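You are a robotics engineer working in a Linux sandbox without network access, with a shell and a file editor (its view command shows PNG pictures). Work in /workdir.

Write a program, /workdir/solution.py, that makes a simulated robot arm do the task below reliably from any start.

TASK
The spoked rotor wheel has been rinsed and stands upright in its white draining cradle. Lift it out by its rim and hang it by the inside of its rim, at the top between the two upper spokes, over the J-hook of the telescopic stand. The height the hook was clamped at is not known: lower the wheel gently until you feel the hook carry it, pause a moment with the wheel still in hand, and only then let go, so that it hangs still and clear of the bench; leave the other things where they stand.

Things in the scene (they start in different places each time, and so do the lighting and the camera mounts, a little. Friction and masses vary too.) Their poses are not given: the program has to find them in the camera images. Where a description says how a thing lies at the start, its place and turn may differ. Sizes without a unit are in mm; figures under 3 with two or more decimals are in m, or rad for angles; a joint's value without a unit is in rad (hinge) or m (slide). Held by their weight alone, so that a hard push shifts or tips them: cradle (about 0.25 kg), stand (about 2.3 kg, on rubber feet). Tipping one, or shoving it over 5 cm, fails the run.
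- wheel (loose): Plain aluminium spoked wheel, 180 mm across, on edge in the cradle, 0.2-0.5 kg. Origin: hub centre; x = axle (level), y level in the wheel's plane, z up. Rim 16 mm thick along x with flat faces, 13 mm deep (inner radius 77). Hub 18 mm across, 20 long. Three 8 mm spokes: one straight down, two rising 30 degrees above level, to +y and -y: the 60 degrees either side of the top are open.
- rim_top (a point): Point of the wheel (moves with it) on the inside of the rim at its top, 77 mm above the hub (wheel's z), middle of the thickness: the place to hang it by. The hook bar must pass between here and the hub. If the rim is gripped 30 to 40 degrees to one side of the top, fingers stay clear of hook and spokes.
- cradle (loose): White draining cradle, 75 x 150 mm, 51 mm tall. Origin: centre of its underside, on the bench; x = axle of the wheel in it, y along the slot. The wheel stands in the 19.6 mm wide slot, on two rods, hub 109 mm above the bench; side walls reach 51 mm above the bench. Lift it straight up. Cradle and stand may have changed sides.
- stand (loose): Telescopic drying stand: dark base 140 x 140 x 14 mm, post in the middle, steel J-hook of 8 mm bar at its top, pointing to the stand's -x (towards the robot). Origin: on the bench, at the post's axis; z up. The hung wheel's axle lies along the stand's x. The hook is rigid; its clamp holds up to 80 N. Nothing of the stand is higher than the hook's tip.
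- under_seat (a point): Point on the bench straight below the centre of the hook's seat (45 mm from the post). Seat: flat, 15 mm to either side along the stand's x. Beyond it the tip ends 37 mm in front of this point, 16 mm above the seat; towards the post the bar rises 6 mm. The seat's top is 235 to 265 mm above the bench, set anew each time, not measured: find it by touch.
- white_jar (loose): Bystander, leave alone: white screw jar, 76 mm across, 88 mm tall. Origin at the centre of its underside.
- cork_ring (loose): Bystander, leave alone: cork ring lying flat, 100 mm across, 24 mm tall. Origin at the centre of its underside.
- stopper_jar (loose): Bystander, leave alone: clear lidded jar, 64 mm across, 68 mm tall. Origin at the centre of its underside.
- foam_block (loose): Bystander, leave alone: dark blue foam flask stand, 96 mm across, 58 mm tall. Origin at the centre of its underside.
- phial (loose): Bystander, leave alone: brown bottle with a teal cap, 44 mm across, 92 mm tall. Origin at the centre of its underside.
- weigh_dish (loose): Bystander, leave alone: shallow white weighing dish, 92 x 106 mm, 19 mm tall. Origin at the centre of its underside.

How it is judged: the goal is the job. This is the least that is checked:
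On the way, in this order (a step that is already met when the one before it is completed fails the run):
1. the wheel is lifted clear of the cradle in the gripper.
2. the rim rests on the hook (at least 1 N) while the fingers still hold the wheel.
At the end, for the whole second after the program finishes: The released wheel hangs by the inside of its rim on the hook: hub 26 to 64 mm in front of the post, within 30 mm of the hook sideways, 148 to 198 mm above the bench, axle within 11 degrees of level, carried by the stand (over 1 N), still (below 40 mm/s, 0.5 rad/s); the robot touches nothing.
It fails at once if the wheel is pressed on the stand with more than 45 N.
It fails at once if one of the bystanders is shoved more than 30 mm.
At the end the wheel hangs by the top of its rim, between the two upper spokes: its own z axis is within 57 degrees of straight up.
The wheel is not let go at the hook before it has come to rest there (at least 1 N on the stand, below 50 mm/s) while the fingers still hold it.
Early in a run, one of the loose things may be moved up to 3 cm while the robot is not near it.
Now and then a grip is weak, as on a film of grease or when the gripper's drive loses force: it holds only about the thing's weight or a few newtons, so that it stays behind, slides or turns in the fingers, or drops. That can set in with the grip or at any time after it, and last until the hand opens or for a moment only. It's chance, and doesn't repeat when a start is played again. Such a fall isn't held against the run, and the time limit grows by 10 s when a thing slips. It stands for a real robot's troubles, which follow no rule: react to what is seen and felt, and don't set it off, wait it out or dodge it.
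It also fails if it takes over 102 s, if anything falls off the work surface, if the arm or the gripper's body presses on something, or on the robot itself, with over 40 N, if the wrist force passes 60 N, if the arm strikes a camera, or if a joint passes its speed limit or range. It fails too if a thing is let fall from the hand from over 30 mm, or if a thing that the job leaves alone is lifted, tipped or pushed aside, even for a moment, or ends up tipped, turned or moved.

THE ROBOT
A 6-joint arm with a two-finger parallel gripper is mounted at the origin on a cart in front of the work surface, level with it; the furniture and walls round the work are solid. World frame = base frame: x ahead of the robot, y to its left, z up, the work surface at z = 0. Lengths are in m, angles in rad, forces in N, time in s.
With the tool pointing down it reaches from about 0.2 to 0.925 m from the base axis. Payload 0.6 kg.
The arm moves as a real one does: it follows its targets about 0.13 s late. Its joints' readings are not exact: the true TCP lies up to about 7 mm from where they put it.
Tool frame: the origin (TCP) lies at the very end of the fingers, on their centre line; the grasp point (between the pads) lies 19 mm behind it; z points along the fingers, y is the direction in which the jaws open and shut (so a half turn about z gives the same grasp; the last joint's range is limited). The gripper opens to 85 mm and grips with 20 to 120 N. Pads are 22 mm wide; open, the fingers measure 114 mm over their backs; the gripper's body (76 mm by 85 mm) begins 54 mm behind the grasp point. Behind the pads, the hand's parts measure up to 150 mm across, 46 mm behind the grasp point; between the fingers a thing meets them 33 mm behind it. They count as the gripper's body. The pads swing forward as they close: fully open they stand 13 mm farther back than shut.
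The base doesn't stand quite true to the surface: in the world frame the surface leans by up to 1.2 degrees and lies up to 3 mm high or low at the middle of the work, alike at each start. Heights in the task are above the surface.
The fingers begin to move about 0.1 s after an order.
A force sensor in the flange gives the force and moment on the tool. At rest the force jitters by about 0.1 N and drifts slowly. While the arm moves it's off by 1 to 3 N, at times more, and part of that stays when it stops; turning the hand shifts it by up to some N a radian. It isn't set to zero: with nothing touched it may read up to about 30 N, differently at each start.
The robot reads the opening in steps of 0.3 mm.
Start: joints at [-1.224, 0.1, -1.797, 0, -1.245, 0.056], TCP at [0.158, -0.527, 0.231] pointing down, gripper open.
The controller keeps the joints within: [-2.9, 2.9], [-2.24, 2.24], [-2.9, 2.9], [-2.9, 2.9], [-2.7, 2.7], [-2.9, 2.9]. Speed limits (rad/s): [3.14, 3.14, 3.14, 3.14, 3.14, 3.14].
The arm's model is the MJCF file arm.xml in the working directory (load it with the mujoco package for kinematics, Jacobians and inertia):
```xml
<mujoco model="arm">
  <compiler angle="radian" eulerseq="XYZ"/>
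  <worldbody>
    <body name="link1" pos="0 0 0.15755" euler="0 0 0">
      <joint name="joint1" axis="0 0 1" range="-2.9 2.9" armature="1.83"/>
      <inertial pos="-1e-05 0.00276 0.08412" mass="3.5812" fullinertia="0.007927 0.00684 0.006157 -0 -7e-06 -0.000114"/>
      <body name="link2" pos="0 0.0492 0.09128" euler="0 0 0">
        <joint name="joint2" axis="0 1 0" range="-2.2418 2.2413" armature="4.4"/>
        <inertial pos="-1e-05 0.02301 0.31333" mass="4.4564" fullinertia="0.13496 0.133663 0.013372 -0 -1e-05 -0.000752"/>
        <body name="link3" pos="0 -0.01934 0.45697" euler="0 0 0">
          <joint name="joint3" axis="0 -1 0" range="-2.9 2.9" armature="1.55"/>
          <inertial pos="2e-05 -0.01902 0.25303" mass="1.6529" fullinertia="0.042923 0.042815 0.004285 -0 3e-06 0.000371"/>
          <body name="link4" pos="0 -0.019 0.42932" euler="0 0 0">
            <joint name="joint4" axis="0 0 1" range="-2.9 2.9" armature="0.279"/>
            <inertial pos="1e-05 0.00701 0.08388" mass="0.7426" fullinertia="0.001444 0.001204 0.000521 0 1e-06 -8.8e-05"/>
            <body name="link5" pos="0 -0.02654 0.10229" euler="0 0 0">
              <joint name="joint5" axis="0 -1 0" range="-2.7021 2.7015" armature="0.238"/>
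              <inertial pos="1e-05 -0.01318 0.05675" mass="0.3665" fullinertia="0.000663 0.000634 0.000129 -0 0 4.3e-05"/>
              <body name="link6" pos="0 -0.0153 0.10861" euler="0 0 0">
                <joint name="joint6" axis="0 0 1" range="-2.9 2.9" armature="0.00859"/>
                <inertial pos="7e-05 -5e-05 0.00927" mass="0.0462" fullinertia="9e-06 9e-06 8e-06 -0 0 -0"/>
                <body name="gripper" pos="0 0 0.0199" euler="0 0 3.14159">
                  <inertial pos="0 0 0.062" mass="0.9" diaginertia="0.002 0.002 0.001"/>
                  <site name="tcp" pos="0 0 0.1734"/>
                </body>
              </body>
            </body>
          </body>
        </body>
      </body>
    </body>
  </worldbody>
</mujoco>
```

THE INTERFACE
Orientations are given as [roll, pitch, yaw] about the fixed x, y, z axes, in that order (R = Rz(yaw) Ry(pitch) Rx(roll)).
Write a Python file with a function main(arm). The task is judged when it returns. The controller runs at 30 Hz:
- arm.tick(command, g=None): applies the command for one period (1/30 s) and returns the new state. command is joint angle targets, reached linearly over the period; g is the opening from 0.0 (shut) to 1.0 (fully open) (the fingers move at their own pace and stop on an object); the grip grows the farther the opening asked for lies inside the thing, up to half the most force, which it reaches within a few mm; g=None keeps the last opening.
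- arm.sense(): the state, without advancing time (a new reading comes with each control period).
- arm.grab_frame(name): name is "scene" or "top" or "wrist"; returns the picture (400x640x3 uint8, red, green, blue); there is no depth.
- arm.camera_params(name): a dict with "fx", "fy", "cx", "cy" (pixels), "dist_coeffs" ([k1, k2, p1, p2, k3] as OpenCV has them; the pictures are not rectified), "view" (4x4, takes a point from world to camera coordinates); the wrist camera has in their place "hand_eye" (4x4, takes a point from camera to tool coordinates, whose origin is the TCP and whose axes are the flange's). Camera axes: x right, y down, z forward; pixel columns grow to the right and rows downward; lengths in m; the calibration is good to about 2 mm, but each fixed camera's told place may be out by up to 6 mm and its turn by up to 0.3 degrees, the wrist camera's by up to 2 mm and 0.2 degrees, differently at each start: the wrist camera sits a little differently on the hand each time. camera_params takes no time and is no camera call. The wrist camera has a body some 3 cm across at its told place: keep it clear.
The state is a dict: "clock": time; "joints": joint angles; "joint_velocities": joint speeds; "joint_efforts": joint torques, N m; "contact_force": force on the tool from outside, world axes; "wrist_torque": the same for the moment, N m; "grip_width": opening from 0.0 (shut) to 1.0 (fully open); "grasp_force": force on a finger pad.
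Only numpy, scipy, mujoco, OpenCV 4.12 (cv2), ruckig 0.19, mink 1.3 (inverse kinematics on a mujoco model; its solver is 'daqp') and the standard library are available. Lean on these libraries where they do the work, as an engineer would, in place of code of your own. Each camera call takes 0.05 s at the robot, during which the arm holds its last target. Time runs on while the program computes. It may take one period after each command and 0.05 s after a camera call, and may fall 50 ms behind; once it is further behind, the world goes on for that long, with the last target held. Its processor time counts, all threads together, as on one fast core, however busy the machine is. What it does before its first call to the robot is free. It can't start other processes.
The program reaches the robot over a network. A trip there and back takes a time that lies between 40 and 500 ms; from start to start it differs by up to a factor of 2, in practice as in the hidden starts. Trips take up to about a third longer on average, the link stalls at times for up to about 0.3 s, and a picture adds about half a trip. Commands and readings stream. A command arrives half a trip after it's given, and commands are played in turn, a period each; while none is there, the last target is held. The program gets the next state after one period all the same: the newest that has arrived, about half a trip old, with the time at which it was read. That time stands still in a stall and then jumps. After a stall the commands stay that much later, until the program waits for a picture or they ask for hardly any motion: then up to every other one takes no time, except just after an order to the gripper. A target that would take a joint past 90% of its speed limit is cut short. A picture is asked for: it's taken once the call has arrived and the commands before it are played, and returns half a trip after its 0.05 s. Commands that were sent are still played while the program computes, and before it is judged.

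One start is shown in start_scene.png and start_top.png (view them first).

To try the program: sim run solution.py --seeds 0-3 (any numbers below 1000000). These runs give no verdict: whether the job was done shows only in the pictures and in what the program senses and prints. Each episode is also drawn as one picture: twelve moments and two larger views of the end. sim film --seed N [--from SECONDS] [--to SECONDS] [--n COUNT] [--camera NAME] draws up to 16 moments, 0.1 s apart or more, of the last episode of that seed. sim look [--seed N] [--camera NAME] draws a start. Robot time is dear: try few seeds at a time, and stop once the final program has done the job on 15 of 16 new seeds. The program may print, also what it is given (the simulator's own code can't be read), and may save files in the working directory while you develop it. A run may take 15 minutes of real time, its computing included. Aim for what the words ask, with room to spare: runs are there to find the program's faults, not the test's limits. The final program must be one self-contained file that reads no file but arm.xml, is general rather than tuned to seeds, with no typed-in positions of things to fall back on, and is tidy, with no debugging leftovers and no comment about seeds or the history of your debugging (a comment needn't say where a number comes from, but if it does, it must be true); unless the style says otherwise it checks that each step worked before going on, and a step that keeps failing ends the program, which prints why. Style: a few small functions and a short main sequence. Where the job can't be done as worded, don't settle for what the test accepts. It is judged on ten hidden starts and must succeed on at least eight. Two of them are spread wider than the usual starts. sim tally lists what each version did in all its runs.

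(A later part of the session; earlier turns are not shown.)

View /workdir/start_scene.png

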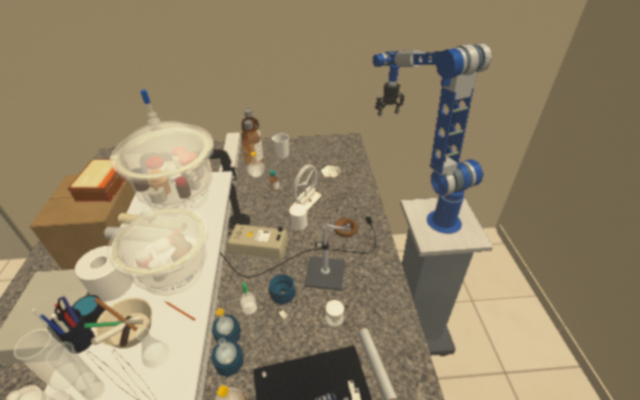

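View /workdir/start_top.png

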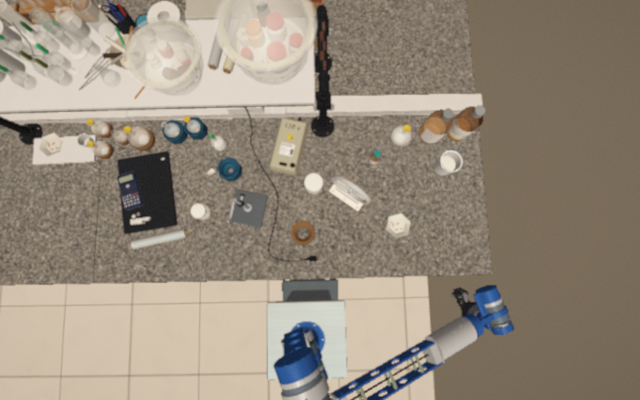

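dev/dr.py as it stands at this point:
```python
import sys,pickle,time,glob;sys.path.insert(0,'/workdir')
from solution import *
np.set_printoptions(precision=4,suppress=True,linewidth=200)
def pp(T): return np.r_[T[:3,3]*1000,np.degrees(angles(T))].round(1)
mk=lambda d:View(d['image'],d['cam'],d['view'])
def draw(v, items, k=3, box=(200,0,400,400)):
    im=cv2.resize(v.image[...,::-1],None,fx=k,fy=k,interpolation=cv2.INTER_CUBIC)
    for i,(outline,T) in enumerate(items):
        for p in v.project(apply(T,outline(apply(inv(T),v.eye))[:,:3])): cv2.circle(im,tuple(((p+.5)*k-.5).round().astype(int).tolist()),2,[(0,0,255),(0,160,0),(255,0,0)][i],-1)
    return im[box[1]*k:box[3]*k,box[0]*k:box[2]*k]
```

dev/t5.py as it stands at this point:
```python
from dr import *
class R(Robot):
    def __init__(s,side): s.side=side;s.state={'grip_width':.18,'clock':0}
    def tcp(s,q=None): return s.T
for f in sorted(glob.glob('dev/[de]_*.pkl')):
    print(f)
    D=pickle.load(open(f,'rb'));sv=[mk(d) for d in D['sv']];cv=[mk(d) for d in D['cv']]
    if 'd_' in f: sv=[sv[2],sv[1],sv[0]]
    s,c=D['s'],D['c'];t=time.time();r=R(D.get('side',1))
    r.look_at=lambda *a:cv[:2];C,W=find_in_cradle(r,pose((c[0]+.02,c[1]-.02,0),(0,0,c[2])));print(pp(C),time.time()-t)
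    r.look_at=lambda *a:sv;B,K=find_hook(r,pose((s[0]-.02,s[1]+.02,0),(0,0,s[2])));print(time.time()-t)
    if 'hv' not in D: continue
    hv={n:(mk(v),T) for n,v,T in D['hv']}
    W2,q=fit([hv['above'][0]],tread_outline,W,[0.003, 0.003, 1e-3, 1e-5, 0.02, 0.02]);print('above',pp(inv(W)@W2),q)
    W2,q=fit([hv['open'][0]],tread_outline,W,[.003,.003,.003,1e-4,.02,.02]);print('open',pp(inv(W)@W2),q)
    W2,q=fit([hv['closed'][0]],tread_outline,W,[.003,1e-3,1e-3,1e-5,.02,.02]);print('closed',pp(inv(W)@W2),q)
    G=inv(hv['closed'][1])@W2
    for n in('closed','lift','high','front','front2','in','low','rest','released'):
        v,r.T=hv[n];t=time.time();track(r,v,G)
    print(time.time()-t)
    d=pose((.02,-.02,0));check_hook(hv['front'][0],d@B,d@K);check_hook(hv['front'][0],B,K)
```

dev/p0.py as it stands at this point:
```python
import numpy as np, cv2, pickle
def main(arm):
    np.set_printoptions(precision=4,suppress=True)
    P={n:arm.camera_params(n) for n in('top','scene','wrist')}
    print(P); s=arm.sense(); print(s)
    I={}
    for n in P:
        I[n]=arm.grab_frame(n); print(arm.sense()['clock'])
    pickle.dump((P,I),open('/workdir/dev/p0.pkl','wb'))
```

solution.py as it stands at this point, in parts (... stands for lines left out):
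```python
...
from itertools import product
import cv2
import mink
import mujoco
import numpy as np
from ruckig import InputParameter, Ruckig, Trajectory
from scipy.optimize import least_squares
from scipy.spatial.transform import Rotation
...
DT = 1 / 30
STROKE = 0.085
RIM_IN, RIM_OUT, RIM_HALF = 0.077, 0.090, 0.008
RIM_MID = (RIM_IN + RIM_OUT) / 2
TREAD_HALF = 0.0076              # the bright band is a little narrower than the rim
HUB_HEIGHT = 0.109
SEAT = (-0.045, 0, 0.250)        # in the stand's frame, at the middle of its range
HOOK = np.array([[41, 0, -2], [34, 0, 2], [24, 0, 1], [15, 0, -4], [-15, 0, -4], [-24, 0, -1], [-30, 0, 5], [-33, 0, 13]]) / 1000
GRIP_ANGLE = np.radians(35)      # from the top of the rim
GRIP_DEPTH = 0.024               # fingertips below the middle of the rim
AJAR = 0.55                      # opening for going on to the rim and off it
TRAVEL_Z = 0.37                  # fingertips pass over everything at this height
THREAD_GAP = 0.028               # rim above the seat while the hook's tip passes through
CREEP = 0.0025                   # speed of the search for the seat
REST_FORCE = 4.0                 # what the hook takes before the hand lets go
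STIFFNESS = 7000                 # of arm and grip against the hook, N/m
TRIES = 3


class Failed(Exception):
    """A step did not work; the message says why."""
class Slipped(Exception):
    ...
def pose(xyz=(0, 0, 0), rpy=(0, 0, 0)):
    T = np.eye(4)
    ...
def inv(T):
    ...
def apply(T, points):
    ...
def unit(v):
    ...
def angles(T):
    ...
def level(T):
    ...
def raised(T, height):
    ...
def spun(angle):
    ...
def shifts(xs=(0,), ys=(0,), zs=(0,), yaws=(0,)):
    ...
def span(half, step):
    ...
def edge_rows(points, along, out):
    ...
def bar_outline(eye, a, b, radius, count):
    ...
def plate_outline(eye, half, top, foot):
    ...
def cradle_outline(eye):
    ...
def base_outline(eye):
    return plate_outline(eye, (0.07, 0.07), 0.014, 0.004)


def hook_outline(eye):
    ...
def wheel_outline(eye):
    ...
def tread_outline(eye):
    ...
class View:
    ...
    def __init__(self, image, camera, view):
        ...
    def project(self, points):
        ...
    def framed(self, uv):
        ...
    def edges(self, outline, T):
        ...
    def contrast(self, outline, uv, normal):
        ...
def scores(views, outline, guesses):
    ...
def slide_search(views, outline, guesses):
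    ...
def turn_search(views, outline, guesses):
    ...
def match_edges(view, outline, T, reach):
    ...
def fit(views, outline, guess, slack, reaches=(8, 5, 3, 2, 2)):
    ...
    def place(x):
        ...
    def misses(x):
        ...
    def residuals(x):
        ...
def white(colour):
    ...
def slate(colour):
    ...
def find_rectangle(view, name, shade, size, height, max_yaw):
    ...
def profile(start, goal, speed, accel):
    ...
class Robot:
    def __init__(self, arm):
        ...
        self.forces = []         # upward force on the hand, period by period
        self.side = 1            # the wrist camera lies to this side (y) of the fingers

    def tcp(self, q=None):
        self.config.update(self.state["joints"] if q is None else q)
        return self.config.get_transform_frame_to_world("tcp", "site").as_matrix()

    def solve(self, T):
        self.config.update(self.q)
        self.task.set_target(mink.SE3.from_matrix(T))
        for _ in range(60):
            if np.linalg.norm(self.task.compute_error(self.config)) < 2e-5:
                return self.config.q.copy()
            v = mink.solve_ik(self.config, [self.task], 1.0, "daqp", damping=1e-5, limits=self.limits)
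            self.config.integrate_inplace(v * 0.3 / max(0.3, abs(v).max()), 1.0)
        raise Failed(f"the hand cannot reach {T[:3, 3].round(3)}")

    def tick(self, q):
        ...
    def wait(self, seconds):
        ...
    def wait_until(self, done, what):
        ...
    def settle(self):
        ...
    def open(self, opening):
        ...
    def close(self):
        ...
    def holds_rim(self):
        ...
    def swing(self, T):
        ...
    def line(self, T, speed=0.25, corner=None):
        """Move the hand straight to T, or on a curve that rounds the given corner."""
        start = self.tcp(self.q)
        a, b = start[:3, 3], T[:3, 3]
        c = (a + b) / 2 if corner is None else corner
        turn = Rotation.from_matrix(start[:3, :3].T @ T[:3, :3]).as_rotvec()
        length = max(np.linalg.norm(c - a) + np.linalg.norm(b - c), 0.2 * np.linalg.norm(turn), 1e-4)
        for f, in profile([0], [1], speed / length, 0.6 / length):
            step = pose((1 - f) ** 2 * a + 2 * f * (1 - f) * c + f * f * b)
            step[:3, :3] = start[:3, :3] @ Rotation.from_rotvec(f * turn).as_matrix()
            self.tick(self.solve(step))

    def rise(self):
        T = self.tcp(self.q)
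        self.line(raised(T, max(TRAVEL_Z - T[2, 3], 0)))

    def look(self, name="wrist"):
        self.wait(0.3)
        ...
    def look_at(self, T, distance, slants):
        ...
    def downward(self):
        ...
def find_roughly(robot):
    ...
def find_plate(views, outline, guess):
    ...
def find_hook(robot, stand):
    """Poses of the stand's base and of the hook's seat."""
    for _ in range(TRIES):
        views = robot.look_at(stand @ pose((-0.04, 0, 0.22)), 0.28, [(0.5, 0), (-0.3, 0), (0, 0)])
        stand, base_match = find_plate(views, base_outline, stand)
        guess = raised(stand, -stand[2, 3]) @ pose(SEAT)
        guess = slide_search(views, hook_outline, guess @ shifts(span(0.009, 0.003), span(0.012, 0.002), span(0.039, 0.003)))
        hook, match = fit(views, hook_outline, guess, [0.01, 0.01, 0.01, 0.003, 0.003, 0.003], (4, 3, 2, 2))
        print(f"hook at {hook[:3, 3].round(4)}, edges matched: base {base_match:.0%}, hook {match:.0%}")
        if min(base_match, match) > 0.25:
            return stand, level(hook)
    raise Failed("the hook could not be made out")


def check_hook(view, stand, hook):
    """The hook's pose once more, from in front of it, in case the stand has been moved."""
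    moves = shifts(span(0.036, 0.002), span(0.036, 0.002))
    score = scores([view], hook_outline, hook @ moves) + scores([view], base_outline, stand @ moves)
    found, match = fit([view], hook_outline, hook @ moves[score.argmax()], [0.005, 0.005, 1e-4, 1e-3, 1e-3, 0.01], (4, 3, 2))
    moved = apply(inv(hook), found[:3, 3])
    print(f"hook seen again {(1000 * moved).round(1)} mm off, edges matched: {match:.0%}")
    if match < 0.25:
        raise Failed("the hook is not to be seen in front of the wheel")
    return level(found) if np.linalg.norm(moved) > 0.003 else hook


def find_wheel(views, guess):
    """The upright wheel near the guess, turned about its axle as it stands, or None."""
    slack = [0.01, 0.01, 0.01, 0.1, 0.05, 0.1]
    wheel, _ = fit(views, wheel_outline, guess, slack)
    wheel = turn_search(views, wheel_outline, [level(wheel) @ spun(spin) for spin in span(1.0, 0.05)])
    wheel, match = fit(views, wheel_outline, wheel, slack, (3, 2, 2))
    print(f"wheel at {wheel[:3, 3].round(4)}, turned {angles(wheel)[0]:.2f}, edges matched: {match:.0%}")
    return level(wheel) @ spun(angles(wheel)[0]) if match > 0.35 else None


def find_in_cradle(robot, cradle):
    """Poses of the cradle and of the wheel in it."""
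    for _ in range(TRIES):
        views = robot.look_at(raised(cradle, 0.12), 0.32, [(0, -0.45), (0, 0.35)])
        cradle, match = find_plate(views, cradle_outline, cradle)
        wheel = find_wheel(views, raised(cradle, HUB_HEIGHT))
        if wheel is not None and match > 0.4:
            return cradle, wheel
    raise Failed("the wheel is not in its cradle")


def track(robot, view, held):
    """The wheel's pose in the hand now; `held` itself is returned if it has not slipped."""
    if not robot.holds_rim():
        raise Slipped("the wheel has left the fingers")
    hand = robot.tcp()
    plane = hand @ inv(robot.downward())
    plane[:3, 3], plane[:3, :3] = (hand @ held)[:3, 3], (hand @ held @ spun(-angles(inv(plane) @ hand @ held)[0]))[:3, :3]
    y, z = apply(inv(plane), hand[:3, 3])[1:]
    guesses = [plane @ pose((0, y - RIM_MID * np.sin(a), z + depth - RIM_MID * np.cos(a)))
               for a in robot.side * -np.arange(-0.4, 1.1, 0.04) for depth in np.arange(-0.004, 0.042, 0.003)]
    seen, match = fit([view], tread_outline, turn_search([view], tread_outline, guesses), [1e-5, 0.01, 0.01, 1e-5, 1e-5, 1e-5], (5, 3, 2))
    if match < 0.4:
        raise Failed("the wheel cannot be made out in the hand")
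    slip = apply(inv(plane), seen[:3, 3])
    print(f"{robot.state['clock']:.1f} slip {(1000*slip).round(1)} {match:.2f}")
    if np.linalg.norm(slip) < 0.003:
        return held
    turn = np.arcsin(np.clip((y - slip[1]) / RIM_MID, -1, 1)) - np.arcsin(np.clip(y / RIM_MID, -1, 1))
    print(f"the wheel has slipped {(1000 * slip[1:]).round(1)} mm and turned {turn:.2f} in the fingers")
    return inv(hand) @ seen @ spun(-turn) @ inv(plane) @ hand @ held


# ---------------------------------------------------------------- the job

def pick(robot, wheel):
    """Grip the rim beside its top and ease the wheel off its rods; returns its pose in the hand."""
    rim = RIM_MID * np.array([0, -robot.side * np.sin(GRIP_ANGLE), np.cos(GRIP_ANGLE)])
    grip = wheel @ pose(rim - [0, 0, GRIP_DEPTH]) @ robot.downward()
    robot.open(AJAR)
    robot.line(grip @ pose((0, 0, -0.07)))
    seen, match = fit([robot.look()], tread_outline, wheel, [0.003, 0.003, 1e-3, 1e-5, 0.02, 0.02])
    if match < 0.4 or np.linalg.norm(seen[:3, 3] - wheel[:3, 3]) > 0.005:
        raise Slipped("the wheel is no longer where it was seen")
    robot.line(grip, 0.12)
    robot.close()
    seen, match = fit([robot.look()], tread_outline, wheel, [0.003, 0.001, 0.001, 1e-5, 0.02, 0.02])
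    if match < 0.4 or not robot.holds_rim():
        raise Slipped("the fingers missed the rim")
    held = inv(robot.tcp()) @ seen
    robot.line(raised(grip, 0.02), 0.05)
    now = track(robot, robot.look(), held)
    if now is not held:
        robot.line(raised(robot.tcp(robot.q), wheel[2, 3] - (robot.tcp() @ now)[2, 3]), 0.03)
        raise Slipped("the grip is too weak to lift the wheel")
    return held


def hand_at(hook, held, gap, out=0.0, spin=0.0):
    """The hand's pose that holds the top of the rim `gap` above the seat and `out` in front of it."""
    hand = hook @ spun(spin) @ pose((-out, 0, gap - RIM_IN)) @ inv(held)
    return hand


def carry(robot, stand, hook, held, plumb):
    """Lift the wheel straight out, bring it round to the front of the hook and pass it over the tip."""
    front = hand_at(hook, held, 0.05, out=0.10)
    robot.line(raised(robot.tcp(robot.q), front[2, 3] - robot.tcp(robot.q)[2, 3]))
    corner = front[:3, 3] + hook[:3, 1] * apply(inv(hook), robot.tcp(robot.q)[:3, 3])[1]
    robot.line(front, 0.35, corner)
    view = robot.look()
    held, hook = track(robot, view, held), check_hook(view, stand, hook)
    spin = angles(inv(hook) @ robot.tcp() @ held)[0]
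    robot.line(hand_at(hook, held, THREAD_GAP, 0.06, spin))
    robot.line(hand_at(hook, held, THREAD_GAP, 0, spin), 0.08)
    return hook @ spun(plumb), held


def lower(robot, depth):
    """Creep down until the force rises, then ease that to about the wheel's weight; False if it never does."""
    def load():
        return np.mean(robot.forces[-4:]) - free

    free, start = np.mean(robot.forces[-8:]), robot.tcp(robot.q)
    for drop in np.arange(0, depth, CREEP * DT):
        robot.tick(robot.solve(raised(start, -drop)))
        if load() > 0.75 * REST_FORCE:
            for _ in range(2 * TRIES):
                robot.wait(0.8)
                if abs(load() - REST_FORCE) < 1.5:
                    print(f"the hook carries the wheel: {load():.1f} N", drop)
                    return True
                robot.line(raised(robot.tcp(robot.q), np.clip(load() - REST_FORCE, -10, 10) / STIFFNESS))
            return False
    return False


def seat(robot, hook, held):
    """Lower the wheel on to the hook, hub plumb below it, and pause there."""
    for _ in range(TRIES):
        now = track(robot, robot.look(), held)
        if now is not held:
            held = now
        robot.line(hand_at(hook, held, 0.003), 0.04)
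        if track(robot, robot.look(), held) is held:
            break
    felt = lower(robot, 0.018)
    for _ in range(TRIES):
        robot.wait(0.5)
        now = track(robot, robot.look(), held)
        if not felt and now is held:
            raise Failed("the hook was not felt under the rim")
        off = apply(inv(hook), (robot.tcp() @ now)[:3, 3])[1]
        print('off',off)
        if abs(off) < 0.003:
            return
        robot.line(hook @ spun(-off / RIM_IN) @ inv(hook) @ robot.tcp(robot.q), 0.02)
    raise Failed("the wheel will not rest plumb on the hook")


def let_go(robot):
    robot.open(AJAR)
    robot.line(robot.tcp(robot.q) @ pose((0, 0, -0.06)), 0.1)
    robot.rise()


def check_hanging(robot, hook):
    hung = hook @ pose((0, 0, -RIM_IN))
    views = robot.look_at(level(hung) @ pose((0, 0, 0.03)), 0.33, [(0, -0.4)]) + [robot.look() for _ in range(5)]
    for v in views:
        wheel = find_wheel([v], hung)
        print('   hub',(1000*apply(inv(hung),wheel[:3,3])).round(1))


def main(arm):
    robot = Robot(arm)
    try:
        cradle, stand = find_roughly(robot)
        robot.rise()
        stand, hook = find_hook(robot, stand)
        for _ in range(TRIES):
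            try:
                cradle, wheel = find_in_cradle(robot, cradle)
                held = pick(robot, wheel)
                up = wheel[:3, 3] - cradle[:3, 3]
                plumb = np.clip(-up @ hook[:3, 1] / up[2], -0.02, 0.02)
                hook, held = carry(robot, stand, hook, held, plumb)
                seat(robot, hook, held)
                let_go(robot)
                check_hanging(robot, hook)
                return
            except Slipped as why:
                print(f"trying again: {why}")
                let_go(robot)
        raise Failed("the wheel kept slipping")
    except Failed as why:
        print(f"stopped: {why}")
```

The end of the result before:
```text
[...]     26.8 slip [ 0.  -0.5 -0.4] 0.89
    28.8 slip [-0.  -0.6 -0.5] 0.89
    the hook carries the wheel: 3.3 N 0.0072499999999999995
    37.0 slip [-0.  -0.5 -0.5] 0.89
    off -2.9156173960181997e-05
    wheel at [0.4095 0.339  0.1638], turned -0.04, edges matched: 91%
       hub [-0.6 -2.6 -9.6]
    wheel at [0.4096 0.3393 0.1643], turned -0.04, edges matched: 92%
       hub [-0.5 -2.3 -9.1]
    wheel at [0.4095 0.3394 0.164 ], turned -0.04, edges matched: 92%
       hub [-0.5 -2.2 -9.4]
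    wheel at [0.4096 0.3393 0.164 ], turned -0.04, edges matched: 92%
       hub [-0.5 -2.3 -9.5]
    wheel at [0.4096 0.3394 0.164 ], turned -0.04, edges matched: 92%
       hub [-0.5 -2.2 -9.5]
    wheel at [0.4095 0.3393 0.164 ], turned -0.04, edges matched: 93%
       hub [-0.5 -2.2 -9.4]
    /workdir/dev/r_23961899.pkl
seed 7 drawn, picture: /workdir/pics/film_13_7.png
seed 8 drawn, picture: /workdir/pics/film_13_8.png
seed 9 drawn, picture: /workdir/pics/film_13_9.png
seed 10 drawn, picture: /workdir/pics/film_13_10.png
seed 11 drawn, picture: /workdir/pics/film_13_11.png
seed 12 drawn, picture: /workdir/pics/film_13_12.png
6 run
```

```bash
cd /workdir; cat > dev/t7.py <<'E'
from dr import *
log,pics=pickle.load(open('dev/r_23983158.pkl','rb'))
V=[mk(p[1]) for p in pics]
st=find_rectangle(V[0], "stand", slate, (0.14, 0.14), 0.014, 0.77)
B,q=find_plate(V[1:4],base_outline,st);print(pp(B),q)
a=np.hstack([draw(v,[(base_outline,B)],box=(200,0,400,300)) for v in V[1:4]])
b=np.hstack([cv2.cvtColor(cv2.resize(np.clip(128+(v.blue-np.median(v.blue))[:300,200:400]*200,0,255).astype('u1'),None,fx=3,fy=3),8) for v in V[1:4]])
cv2.imwrite('m.png',np.vstack([a[:800],b[:800]]))
log,pics=pickle.load(open('dev/r_23840566.pkl','rb'))
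V=[mk(p[1]) for p in pics]
cv2.imwrite('m2.png',np.hstack([draw(v,[],box=(200,0,350,400)) for v in V[7:11]]))
for q,g,s in log[::6]:
    if 16.5<s['clock']<21: print(round(s['clock'],2),s['contact_force'].round(1),s['wrist_torque'].round(2),round(s['grip_width']*85,1),round(s['grasp_force'],1))
E
python dev/t7.py
```

View /workdir/m.png

View /workdir/m2.png

```text
[544.8 -82.3 -10.9   0.    0.   12.3] 0.28125
16.59 [12.1 11.1 15.9] [-0.14  0.2  -0.04] 46.8 0.0
16.79 [11.6 11.2 16.6] [-0.13  0.21 -0.03] 46.8 0.0
16.99 [12.4 10.6 15.7] [-0.13  0.21 -0.02] 46.8 0.0
17.19 [11.6 11.5 15.5] [-0.13  0.21 -0.03] 46.8 0.0
17.38 [11.9 11.1 14.8] [-0.14  0.2  -0.02] 46.8 0.0
17.58 [11.6 11.2 15.5] [-0.14  0.22 -0.03] 34.8 0.0
17.77 [11.4 10.9 17.2] [-0.15  0.29 -0.03] 15.0 60.2
17.99 [11.9 10.5 15.5] [-0.18  0.14 -0.05] 15.6 25.6
18.18 [12.2 10.9 15.1] [-0.17  0.15 -0.05] 15.9 9.7
18.77 [12.1 10.5 15.9] [-0.23  0.16 -0.04] 15.9 9.7
19.0 [12.2 10.7 15.9] [-0.22  0.13 -0.05] 15.9 9.7
19.2 [12.1 11.2 13.8] [-0.11  0.08 -0.05] 15.9 9.6
19.41 [11.9 11.3 12.3] [-0.3   0.3  -0.02] 14.7 63.1
19.58 [11.8 11.3 11. ] [-0.27  0.26 -0.04] 14.7 63.0
20.49 [11.3 10.9 11.1] [-0.27  0.27 -0.03] 14.7 63.0
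20.69 [11.7 11.  10.9] [-0.26  0.26 -0.06] 14.7 63.0
20.88 [11.6 11.1 11.2] [-0.26  0.27 -0.04] 14.7 63.0
```

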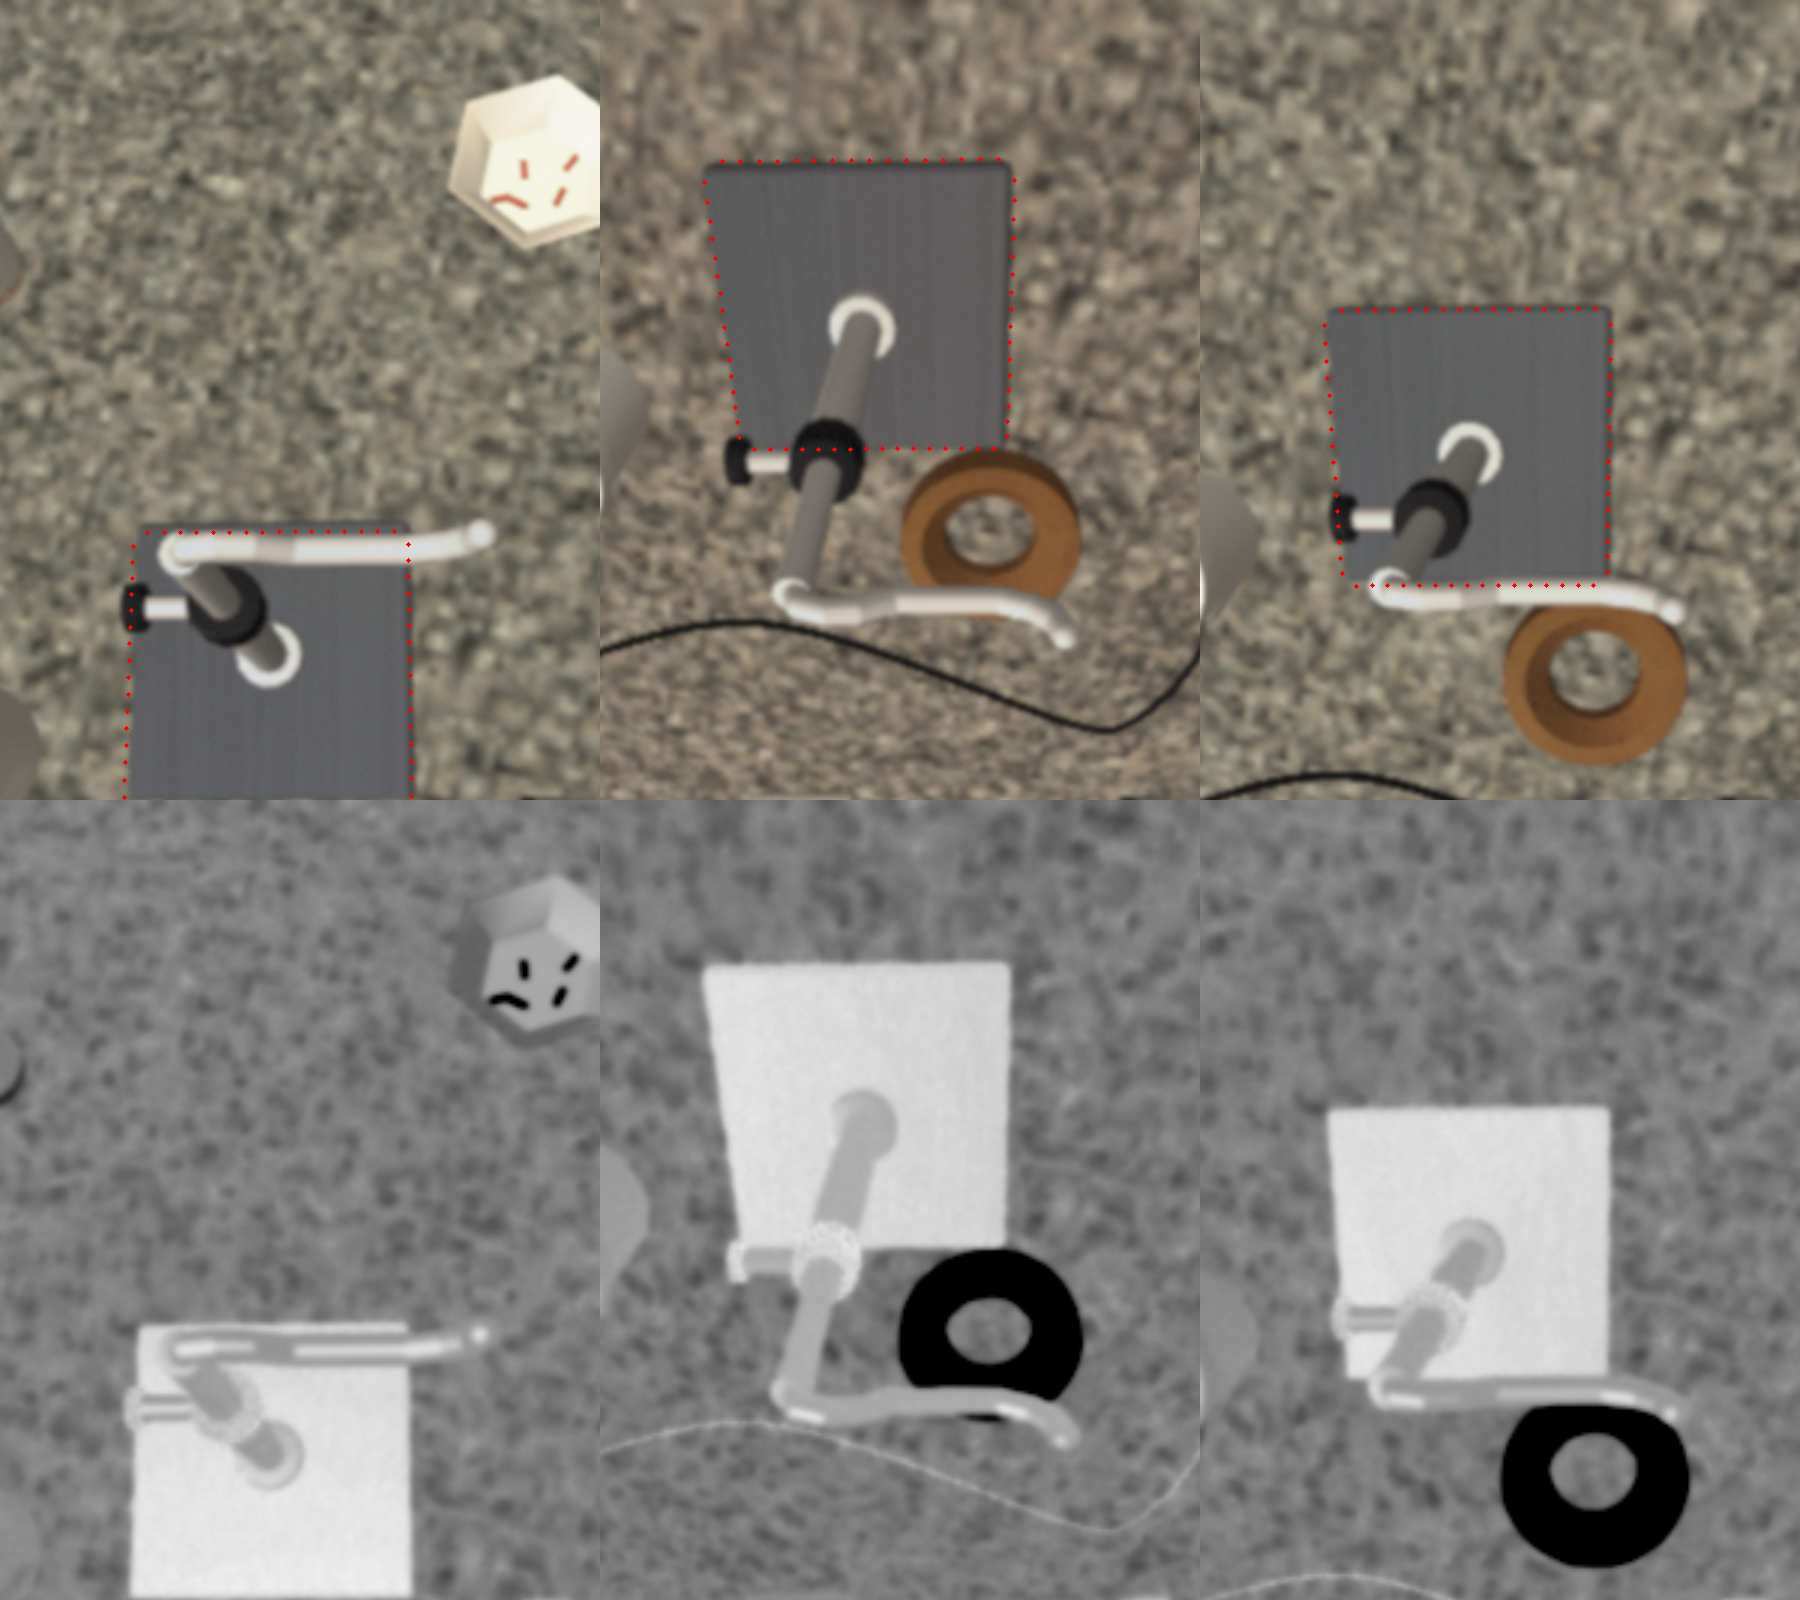

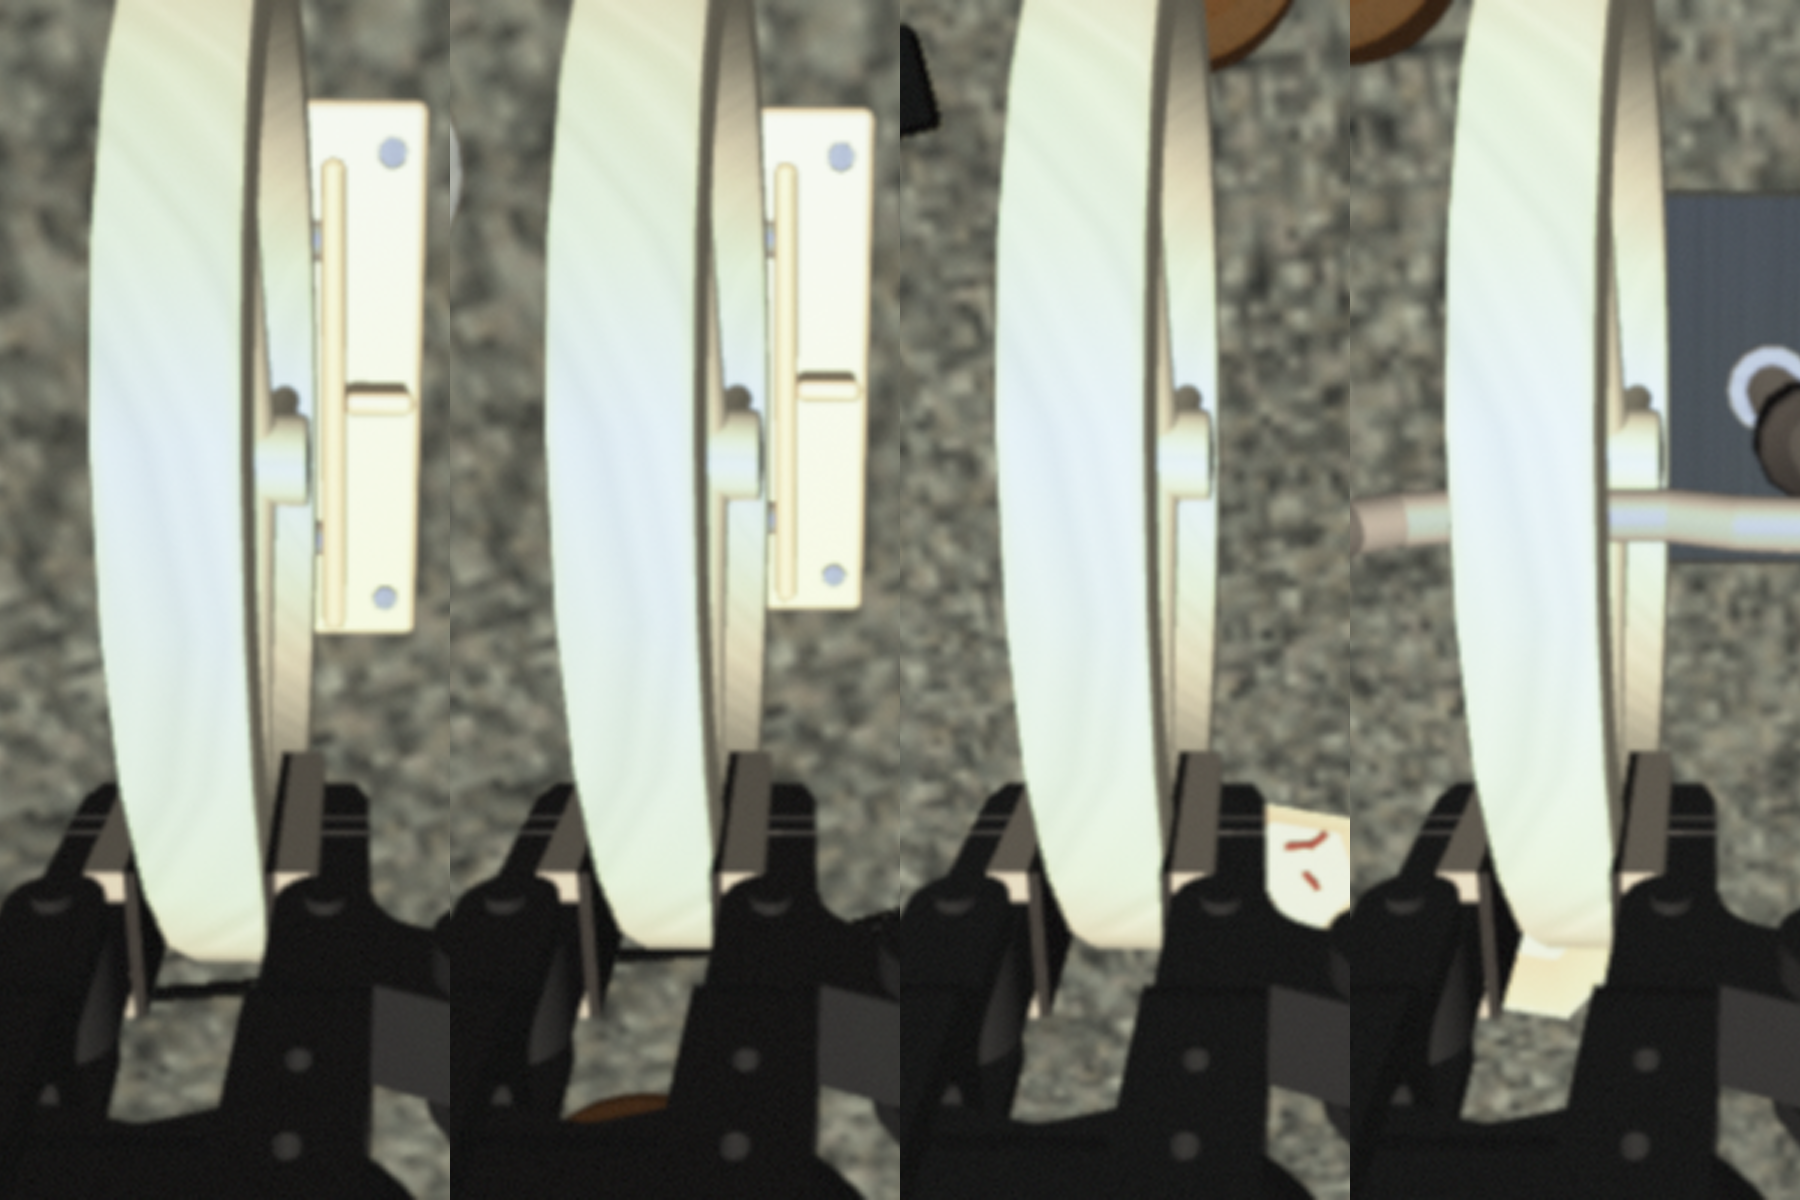

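```bash
cd /workdir; python - <<'E'
s=open('solution.py').read()
s=s.replace("plate_outline(eye, (0.07, 0.07), 0.014, 0.004)","plate_outline(eye, (0.069, 0.069), 0.014, 0.004)")
s=s.replace("REST_FORCE = 4.0 ","REST_FORCE = 5.0 ")
s=s.replace("if min(base_match, match) > 0.25:","if base_match > 0.15 and match > 0.25:")
s=s[:s.index("def check_hook")]+'''def check_hook(view, stand, hook):
    """The hook's pose once more, from in front of it, in case the stand has been moved."""
    moves = shifts(span(0.036, 0.002), span(0.036, 0.002))
    score = scores([view], hook_outline, hook @ moves) + scores([view], base_outline, stand @ moves)
    found, match = fit([view], hook_outline, hook @ moves[score.argmax()], [0.005, 0.005, 1e-4, 1e-3, 1e-3, 0.01], (4, 3, 2))
    if match < 0.25:
        raise Failed("the hook is not to be seen in front of the wheel")
    ahead, aside, _ = apply(inv(hook), found[:3, 3])
    if abs(ahead) < 0.005 and abs(aside) < 0.002:
        return hook
    print(f"the stand has been moved by {1000 * np.hypot(ahead, aside):.0f} mm")
    return level(found)


def find_wheel(views, guess):
    """The upright wheel near the guess, turned about its axle as it stands, or None."""
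    slack = [0.01, 0.01, 0.01, 0.1, 0.05, 0.1]
    guess = slide_search(views, wheel_outline, guess @ shifts(span(0.008, 0.002), span(0.02, 0.002), span(0.01, 0.002)))
    wheel, _ = fit(views, wheel_outline, guess, slack)
    wheel = turn_search(views, wheel_outline, [level(wheel) @ spun(spin) for spin in span(1.0, 0.05)])
    wheel, match = fit(views, wheel_outline, wheel, slack, (3, 2, 2))
    print(f"wheel at {wheel[:3, 3].round(4)}, turned {angles(wheel)[0]:.2f}, edges matched: {match:.0%}")
    return level(wheel) @ spun(angles(wheel)[0]) if match > 0.3 else None


def find_in_cradle(robot, cradle):
    """Poses of the cradle and of the wheel in it."""
    for _ in range(TRIES):
        views = robot.look_at(raised(cradle, 0.12), 0.32, WHEEL_SLANTS)
        cradle, match = find_plate(views, cradle_outline, cradle)
        wheel = find_wheel(views, raised(cradle, HUB_HEIGHT))
        if wheel is not None and match > 0.3:
            return cradle, wheel
    raise Failed("the wheel is not standing in its cradle")


def find_on_hook(robot, hook):
    hung = level(raised(hook, -RIM_IN))
    for _ in range(TRIES):
        wheel = find_wheel(robot.look_at(raised(hung, 0.02), 0.32, WHEEL_SLANTS), hung)
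        if wheel is not None:
            return wheel
    raise Failed("the wheel is not hanging on the hook")


def track(robot, view, held):
    """The wheel's pose in the hand now; `held` itself is returned if it has not slipped."""
    if not robot.holds_rim():
        raise Slipped("the wheel has left the fingers")
    hand = robot.tcp()
    _, y, z = -held[2, :3]
    tilt = np.arctan2(-y, z)
    was = hand @ held @ spun(tilt)            # the wheel's frame with z along the fingers
    _, y, z = apply(inv(was), hand[:3, 3])
    guesses = [was @ pose((0, y - RIM_MID * np.sin(angle), z + depth - RIM_MID * np.cos(angle)))
               for angle in -robot.side * np.arange(-0.4, 1.1, 0.04) for depth in np.arange(-0.004, 0.042, 0.003)]
    guess = turn_search([view], tread_outline, guesses)
    seen, match = fit([view], tread_outline, guess, [1e-5, 0.01, 0.01, 1e-5, 1e-5, 1e-5], (5, 3, 2))
    if match < 0.35:
        raise Failed("the wheel cannot be made out in the hand")
    slip = apply(inv(was), seen[:3, 3])
    before, after = (scores([view], tread_outline, T[None])[0] for T in (was, seen))
    print(f"DBG {robot.state['clock']:.1f} slip {(1000*slip).round(1)} {match:.2f} {before:.1f} {after:.1f} F {robot.state['grasp_force']:.0f}")
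    if np.linalg.norm(slip) < 0.0025 or before > 0.95 * after:
        return held
    turn = np.arcsin(np.clip(y / RIM_MID, -1, 1)) - np.arcsin(np.clip((y - slip[1]) / RIM_MID, -1, 1))
    print(f"the wheel has slipped {1000 * np.linalg.norm(slip):.0f} mm and turned {turn:.2f} in the fingers")
    return inv(hand) @ seen @ spun(turn - tilt)


# ---------------------------------------------------------------- the job

def pick(robot, wheel):
    """Grip the rim beside its top and lift the wheel a little; returns its pose in the hand."""
    rim = RIM_MID * np.array([0, -robot.side * np.sin(GRIP_ANGLE), np.cos(GRIP_ANGLE)])
    grip = wheel @ pose(rim - [0, 0, GRIP_DEPTH]) @ robot.downward()
    robot.open(AJAR)
    robot.line(grip @ pose((0, 0, -0.07)))
    seen, match = fit([robot.look()], tread_outline, wheel, [0.003, 0.003, 0.001, 1e-5, 0.02, 0.02])
    if match < 0.35 or np.linalg.norm(seen[:3, 3] - wheel[:3, 3]) > 0.006:
        raise Slipped("the wheel is no longer where it was seen")
    robot.line(grip, 0.12)
    robot.close()
    seen, match = fit([robot.look()], tread_outline, wheel, [0.003, 0.001, 0.001, 1e-5, 0.02, 0.02])
    if match < 0.35 or not robot.holds_rim() or robot.state["grasp_force"] < FIRM_GRIP:
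        raise Slipped("the fingers have no firm hold of the rim")
    held = inv(robot.tcp()) @ seen
    robot.move_up(0.02, 0.05)
    now = track(robot, robot.look(), held)
    if now is not held:
        robot.move_up(wheel[2, 3] - (robot.tcp() @ now)[2, 3], 0.03)
        raise Slipped("the grip is too weak to lift the wheel")
    return held


def hand_at(hook, held, gap, out=0.0, spin=0.0):
    """The hand's pose that holds the top of the rim `gap` above the seat and `out` in front of it."""
    return hook @ spun(spin) @ pose((-out, 0, gap - RIM_IN)) @ inv(held)


def carry(robot, stand, hook, held):
    """Lift the wheel straight out, bring it round to the front of the hook and pass it over the tip."""
    front = hand_at(hook, held, 0.05, out=0.10)
    robot.move_up(front[2, 3] - robot.target()[2, 3])
    aside = apply(inv(hook), robot.target()[:3, 3])[1]
    robot.line(front, 0.35, corner=front[:3, 3] + aside * hook[:3, 1])
    view = robot.look()
    held, hook = track(robot, view, held), check_hook(view, stand, hook)
    spin = angles(inv(hook) @ robot.tcp() @ held)[0]      # a wheel that has turned goes on as it hangs
    robot.line(hand_at(hook, held, THREAD_GAP, 0.06, spin))
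    robot.line(hand_at(hook, held, THREAD_GAP, 0.0, spin), 0.08)
    return hook, held


def lower(robot, depth):
    """Creep down until the hook takes about REST_FORCE; False if it has not within `depth`."""
    def load():
        return np.mean(robot.forces[-4:]) - free

    robot.settle()
    robot.wait(0.3)
    free, speed = np.mean(robot.forces[-8:]), CREEP
    floor, deadline = robot.target()[2, 3] - depth, robot.state["clock"] + 20
    while robot.target()[2, 3] > floor and robot.state["clock"] < deadline:
        if load() < REST_FORCE - 2:
            robot.tick(robot.solve(raised(robot.target(), -speed * DT)))
            continue
        robot.wait(1.0)
        if abs(load() - REST_FORCE) < 2:
            print(f"the hook carries the wheel with {load():.1f} N")
            return True
        if load() > REST_FORCE:
            robot.move_up((load() - REST_FORCE) / STIFFNESS)
            robot.wait(0.8)
            speed = CREEP / 3
    return False


def seat(robot, hook, held):
    """Lower the wheel on to the hook, hub plumb below it, and pause there with the wheel in hand."""
    held = track(robot, robot.look(), held)
    robot.line(hand_at(hook, held, 0.003), 0.05)
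    felt = lower(robot, 0.018)
    for _ in range(TRIES):
        now = track(robot, robot.look(), held)
        if not felt and now is held:          # a weak grip gives way before the force can rise
            raise Failed("the hook was not felt under the rim")
        aside = apply(inv(hook), (robot.tcp() @ now)[:3, 3])[1]
        print('DBG aside', aside, felt)
        if abs(aside) < 0.003:
            return
        robot.line(hook @ spun(-aside / RIM_IN) @ inv(hook) @ robot.target(), 0.02)
    raise Slipped("the wheel will not rest plumb on the hook")


def let_go(robot):
    robot.open(AJAR)
    robot.line(robot.target() @ pose((0, 0, -0.06)), 0.1)
    robot.rise()


def check_hanging(robot, hook):
    """Watch the wheel until three pictures in a row show it at the same place under the hook."""
    hung = level(raised(hook, -RIM_IN))
    view, asides = robot.look_at(raised(hung, 0.03), 0.33, [(0, -0.4)])[0], []
    for _ in range(10):
        wheel = find_wheel([view], hung)
        if wheel is None:
            raise Failed("the wheel is not hanging on the hook")
        asides.append(apply(inv(hung), wheel[:3, 3])[1])
        if len(asides) >= 3 and np.ptp(asides[-3:]) < 0.0015:
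            return
        view = robot.look()
    raise Slipped("the wheel keeps swinging")


def plumb(hook, cradle, wheel):
    """The hook's frame with z truly upright, which is how the hub stood over the cradle."""
    up = unit(wheel[:3, 3] - cradle[:3, 3])
    return hook @ spun(np.clip(-up @ hook[:3, 1], -MAX_LEAN, MAX_LEAN))


def hang_wheel(robot):
    cradle, stand = find_roughly(robot)
    robot.rise()
    stand, hook = find_hook(robot, stand)
    on_hook = False
    for _ in range(TRIES + 1):
        try:
            if on_hook:
                held = pick(robot, find_on_hook(robot, hook))
            else:
                cradle, wheel = find_in_cradle(robot, cradle)
                hook, held = carry(robot, stand, hook, pick(robot, wheel))
                hook, on_hook = plumb(hook, cradle, wheel), True
            seat(robot, hook, held)
            let_go(robot)
            check_hanging(robot, hook)
            return
        except Slipped as why:
            print(f"trying again: {why}")
            let_go(robot)
    raise Failed("the wheel kept slipping")


def main(arm):
    try:
        hang_wheel(Robot(arm))
        print("done: the wheel hangs still on the hook")
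    except Failed as why:
        print(f"stopped: {why}")
'''
s=s.replace("TRIES = 3\n","FIRM_GRIP = 30                   # least pad force to lift with\nMAX_LEAN = np.radians(1.2)       # of the bench in the robot's frame\nWHEEL_SLANTS = [(0, -0.45), (0, 0.2)]\nTRIES = 3\n")
s=s.replace('''    def solve(self, T):''','''    def target(self):
        """Where the hand was last told to be."""
        return self.tcp(self.q)

    def solve(self, T):''')
s=s.replace("start = self.tcp(self.q)","start = self.target()")
s=s.replace('''        T = self.tcp(self.q)
        self.line(raised(T, max(TRAVEL_Z - T[2, 3], 0)))
''','''        self.move_up(max(TRAVEL_Z - self.target()[2, 3], 0))
''').replace('''    def rise(self):''','''    def move_up(self, height, speed=0.25):
        self.line(raised(self.target(), height), speed)

    def rise(self):''')
open('solution.py','w').write(s)
E
cat > dev/t8.py <<'E'
from dr import *
import solution as S
P,I=pickle.load(open('dev/p0.pkl','rb'))
class A:
    def __init__(s): s.q=np.array([-1.224, 0.1, -1.797, 0, -1.245, 0.056]);s.Q=[s.q]
    def camera_params(s,n):return P[n]
    def sense(s):return {'joints':s.q,'contact_force':np.zeros(3)}
    def tick(s,q,g=None): s.q=q;s.Q.append(q);return s.sense()
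rng=np.random.default_rng(0);bad=0;mx=np.zeros(6);vm=0;clear=1
for i in range(150):
    sg=rng.choice([-1,1])
    C=pose((rng.uniform(.35,.70),sg*rng.uniform(.1,.4),0),(0,0,rng.uniform(-.8,.8)));B=pose((rng.uniform(.38,.7),-sg*rng.uniform(.08,.4),0),(0,0,rng.uniform(-.5,.5)))
    a=A();r=Robot(a);r.look=lambda *x:None
    tw=[np.arctan2(T[1,3],T[0,3])-angles(T)[2] for T in(C,B)];r.side=1 if sum(tw)>0 else -1
    st='';K=B@pose(SEAT);W=raised(C,.109)
    try:
        r.rise();st='sv';r.look_at(B@pose((-0.04, 0, 0.22)), 0.28, [(0.5, 0), (-0.3, 0), (0, 0)])
        st='cv';r.look_at(raised(C,.12),.32,WHEEL_SLANTS)
        rim = RIM_MID * np.array([0, -r.side * np.sin(GRIP_ANGLE), np.cos(GRIP_ANGLE)]);g = W @ pose(rim - [0, 0, GRIP_DEPTH]) @ r.downward()
        st='grip';r.line(g@pose((0,0,-.07)));r.line(g);held=inv(g)@W
        st='carry';S.track=lambda r,v,h:h;S.check_hook=lambda v,s,h:h;n=len(a.Q);carry(r,B,K,held)
        t=np.linspace(0,6.3,40);ring=np.stack([0*t,.09*np.sin(t),.09*np.cos(t)],1)
        for q in a.Q[n:-40]:
            p=apply(inv(K)@r.tcp(q)@held,ring);d=np.hypot(p[:,0]-np.clip(p[:,0],-.037,.08),p[:,1]).min()
            if abs(apply(inv(K),(r.tcp(q)@held)[:3,3])[1])>.002: clear=min(clear,d)
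        st='fin';r.rise();r.look_at(raised(K,-.047),.33,[(0,-.4)])
    except Failed as e: bad+=1;print(st,C[:2,3],round(angles(C)[2],2),B[:2,3],round(angles(B)[2],2),np.round(tw,2),r.q)
    Q=np.array(a.Q);mx=np.maximum(mx,abs(Q).max(0));vm=max(vm,abs(np.diff(Q,axis=0)).max()*30)
print(bad,mx,vm,clear)
E
python dev/t8.py; python dev/t5.py | grep -v '^wheel at'
```

```text
cv [0.4198 0.3826] -0.22 [ 0.4138 -0.2813] 0.43 [ 0.95 -1.02] [-0.5357 -0.1531 -1.8021  0.     -1.4926  0.608 ]
sv [0.5693 0.3877] -0.21 [ 0.5568 -0.2701] 0.35 [ 0.81 -0.8 ] [-1.224   0.0408 -1.5931 -0.     -1.5081  0.056 ]
sv [0.4923 0.373 ] -0.73 [ 0.6433 -0.2129] 0.33 [ 1.38 -0.65] [-1.224   0.0408 -1.5931 -0.     -1.5081  0.056 ]
sv [ 0.6639 -0.275 ] -0.74 [0.6077 0.2621] 0.33 [0.34 0.08] [-1.224   0.0408 -1.5931 -0.     -1.5081  0.056 ]
sv [ 0.5565 -0.3089] -0.58 [0.48   0.3091] 0.4 [0.07 0.17] [-1.224   0.0408 -1.5931 -0.     -1.5081  0.056 ]
fin [ 0.6868 -0.2377] 0.72 [0.3898 0.1012] -0.47 [-1.05  0.73] [ 0.4927 -0.2802 -1.8812 -0.     -1.5405  2.5357]
sv [0.5166 0.1448] -0.66 [ 0.6159 -0.3553] 0.39 [ 0.93 -0.91] [-1.224   0.0408 -1.5931 -0.     -1.5081  0.056 ]
carry [ 0.4042 -0.3975] 0.67 [0.4727 0.3406] -0.41 [-1.45  1.03] [ 0.9336  0.0673 -1.7612 -0.     -1.3132  2.8947]
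cv [ 0.3614 -0.1541] 0.44 [0.3849 0.2605] -0.31 [-0.84  0.9 ] [ 0.7343 -0.2817 -1.9068 -0.     -1.5165 -0.5278]
9 [1.224  0.941  2.4522 0.5183 2.0213 2.8947] 1.8373422956162822 0.014340251428334875
dev/d_500600.pkl
[598.5 265.  -11.5   0.    0.    3.6] 1.7629055976867676
hook at [ 0.482  -0.2214  0.2366], edges matched: base 77%, hook 48%
2.120955228805542
dev/d_545550.pkl
[ 541.3 -246.5   -2.8    0.     0.   -26.1] 0.631685733795166
hook at [0.5146 0.2662 0.2379], edges matched: base 56%, hook 37%
0.9729175567626953
dev/d_570500.pkl
[ 506.8 -123.7   -1.1    0.     0.    22.3] 1.7880220413208008
hook at [0.542  0.3386 0.2468], edges matched: base 78%, hook 58%
2.0948312282562256
dev/e_575580.pkl
[576.9 261.4 -11.9   0.    0.   22.9] 0.5733857154846191
hook at [ 0.5099 -0.1642  0.2383], edges matched: base 50%, hook 69%
0.8429834842681885
above [-0.  -0.2 -0.9 -0.   1.6 -0.2] 0.9795918367346939
open [-0.3 -0.1  0.6  0.   1.6 -0. ] 0.9857142857142858
closed [-0.6  0.2  0.3  0.   0.7 -0.2] 0.9142857142857143
Traceback (most recent call last):
  File "/workdir/dev/t5.py", line 19, in <module>
    v,r.T=hv[n];t=time.time();track(r,v,G)
                              ~~~~~^^^^^^^
  File "/workdir/solution.py", line 495, in track
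    print(f"DBG {robot.state['clock']:.1f} slip {(1000*slip).round(1)} {match:.2f} {before:.1f} {after:.1f} F {robot.state['grasp_force']:.0f}")
                                                                                                               ~~~~~~~~~~~^^^^^^^^^^^^^^^
KeyError: 'grasp_force'
```

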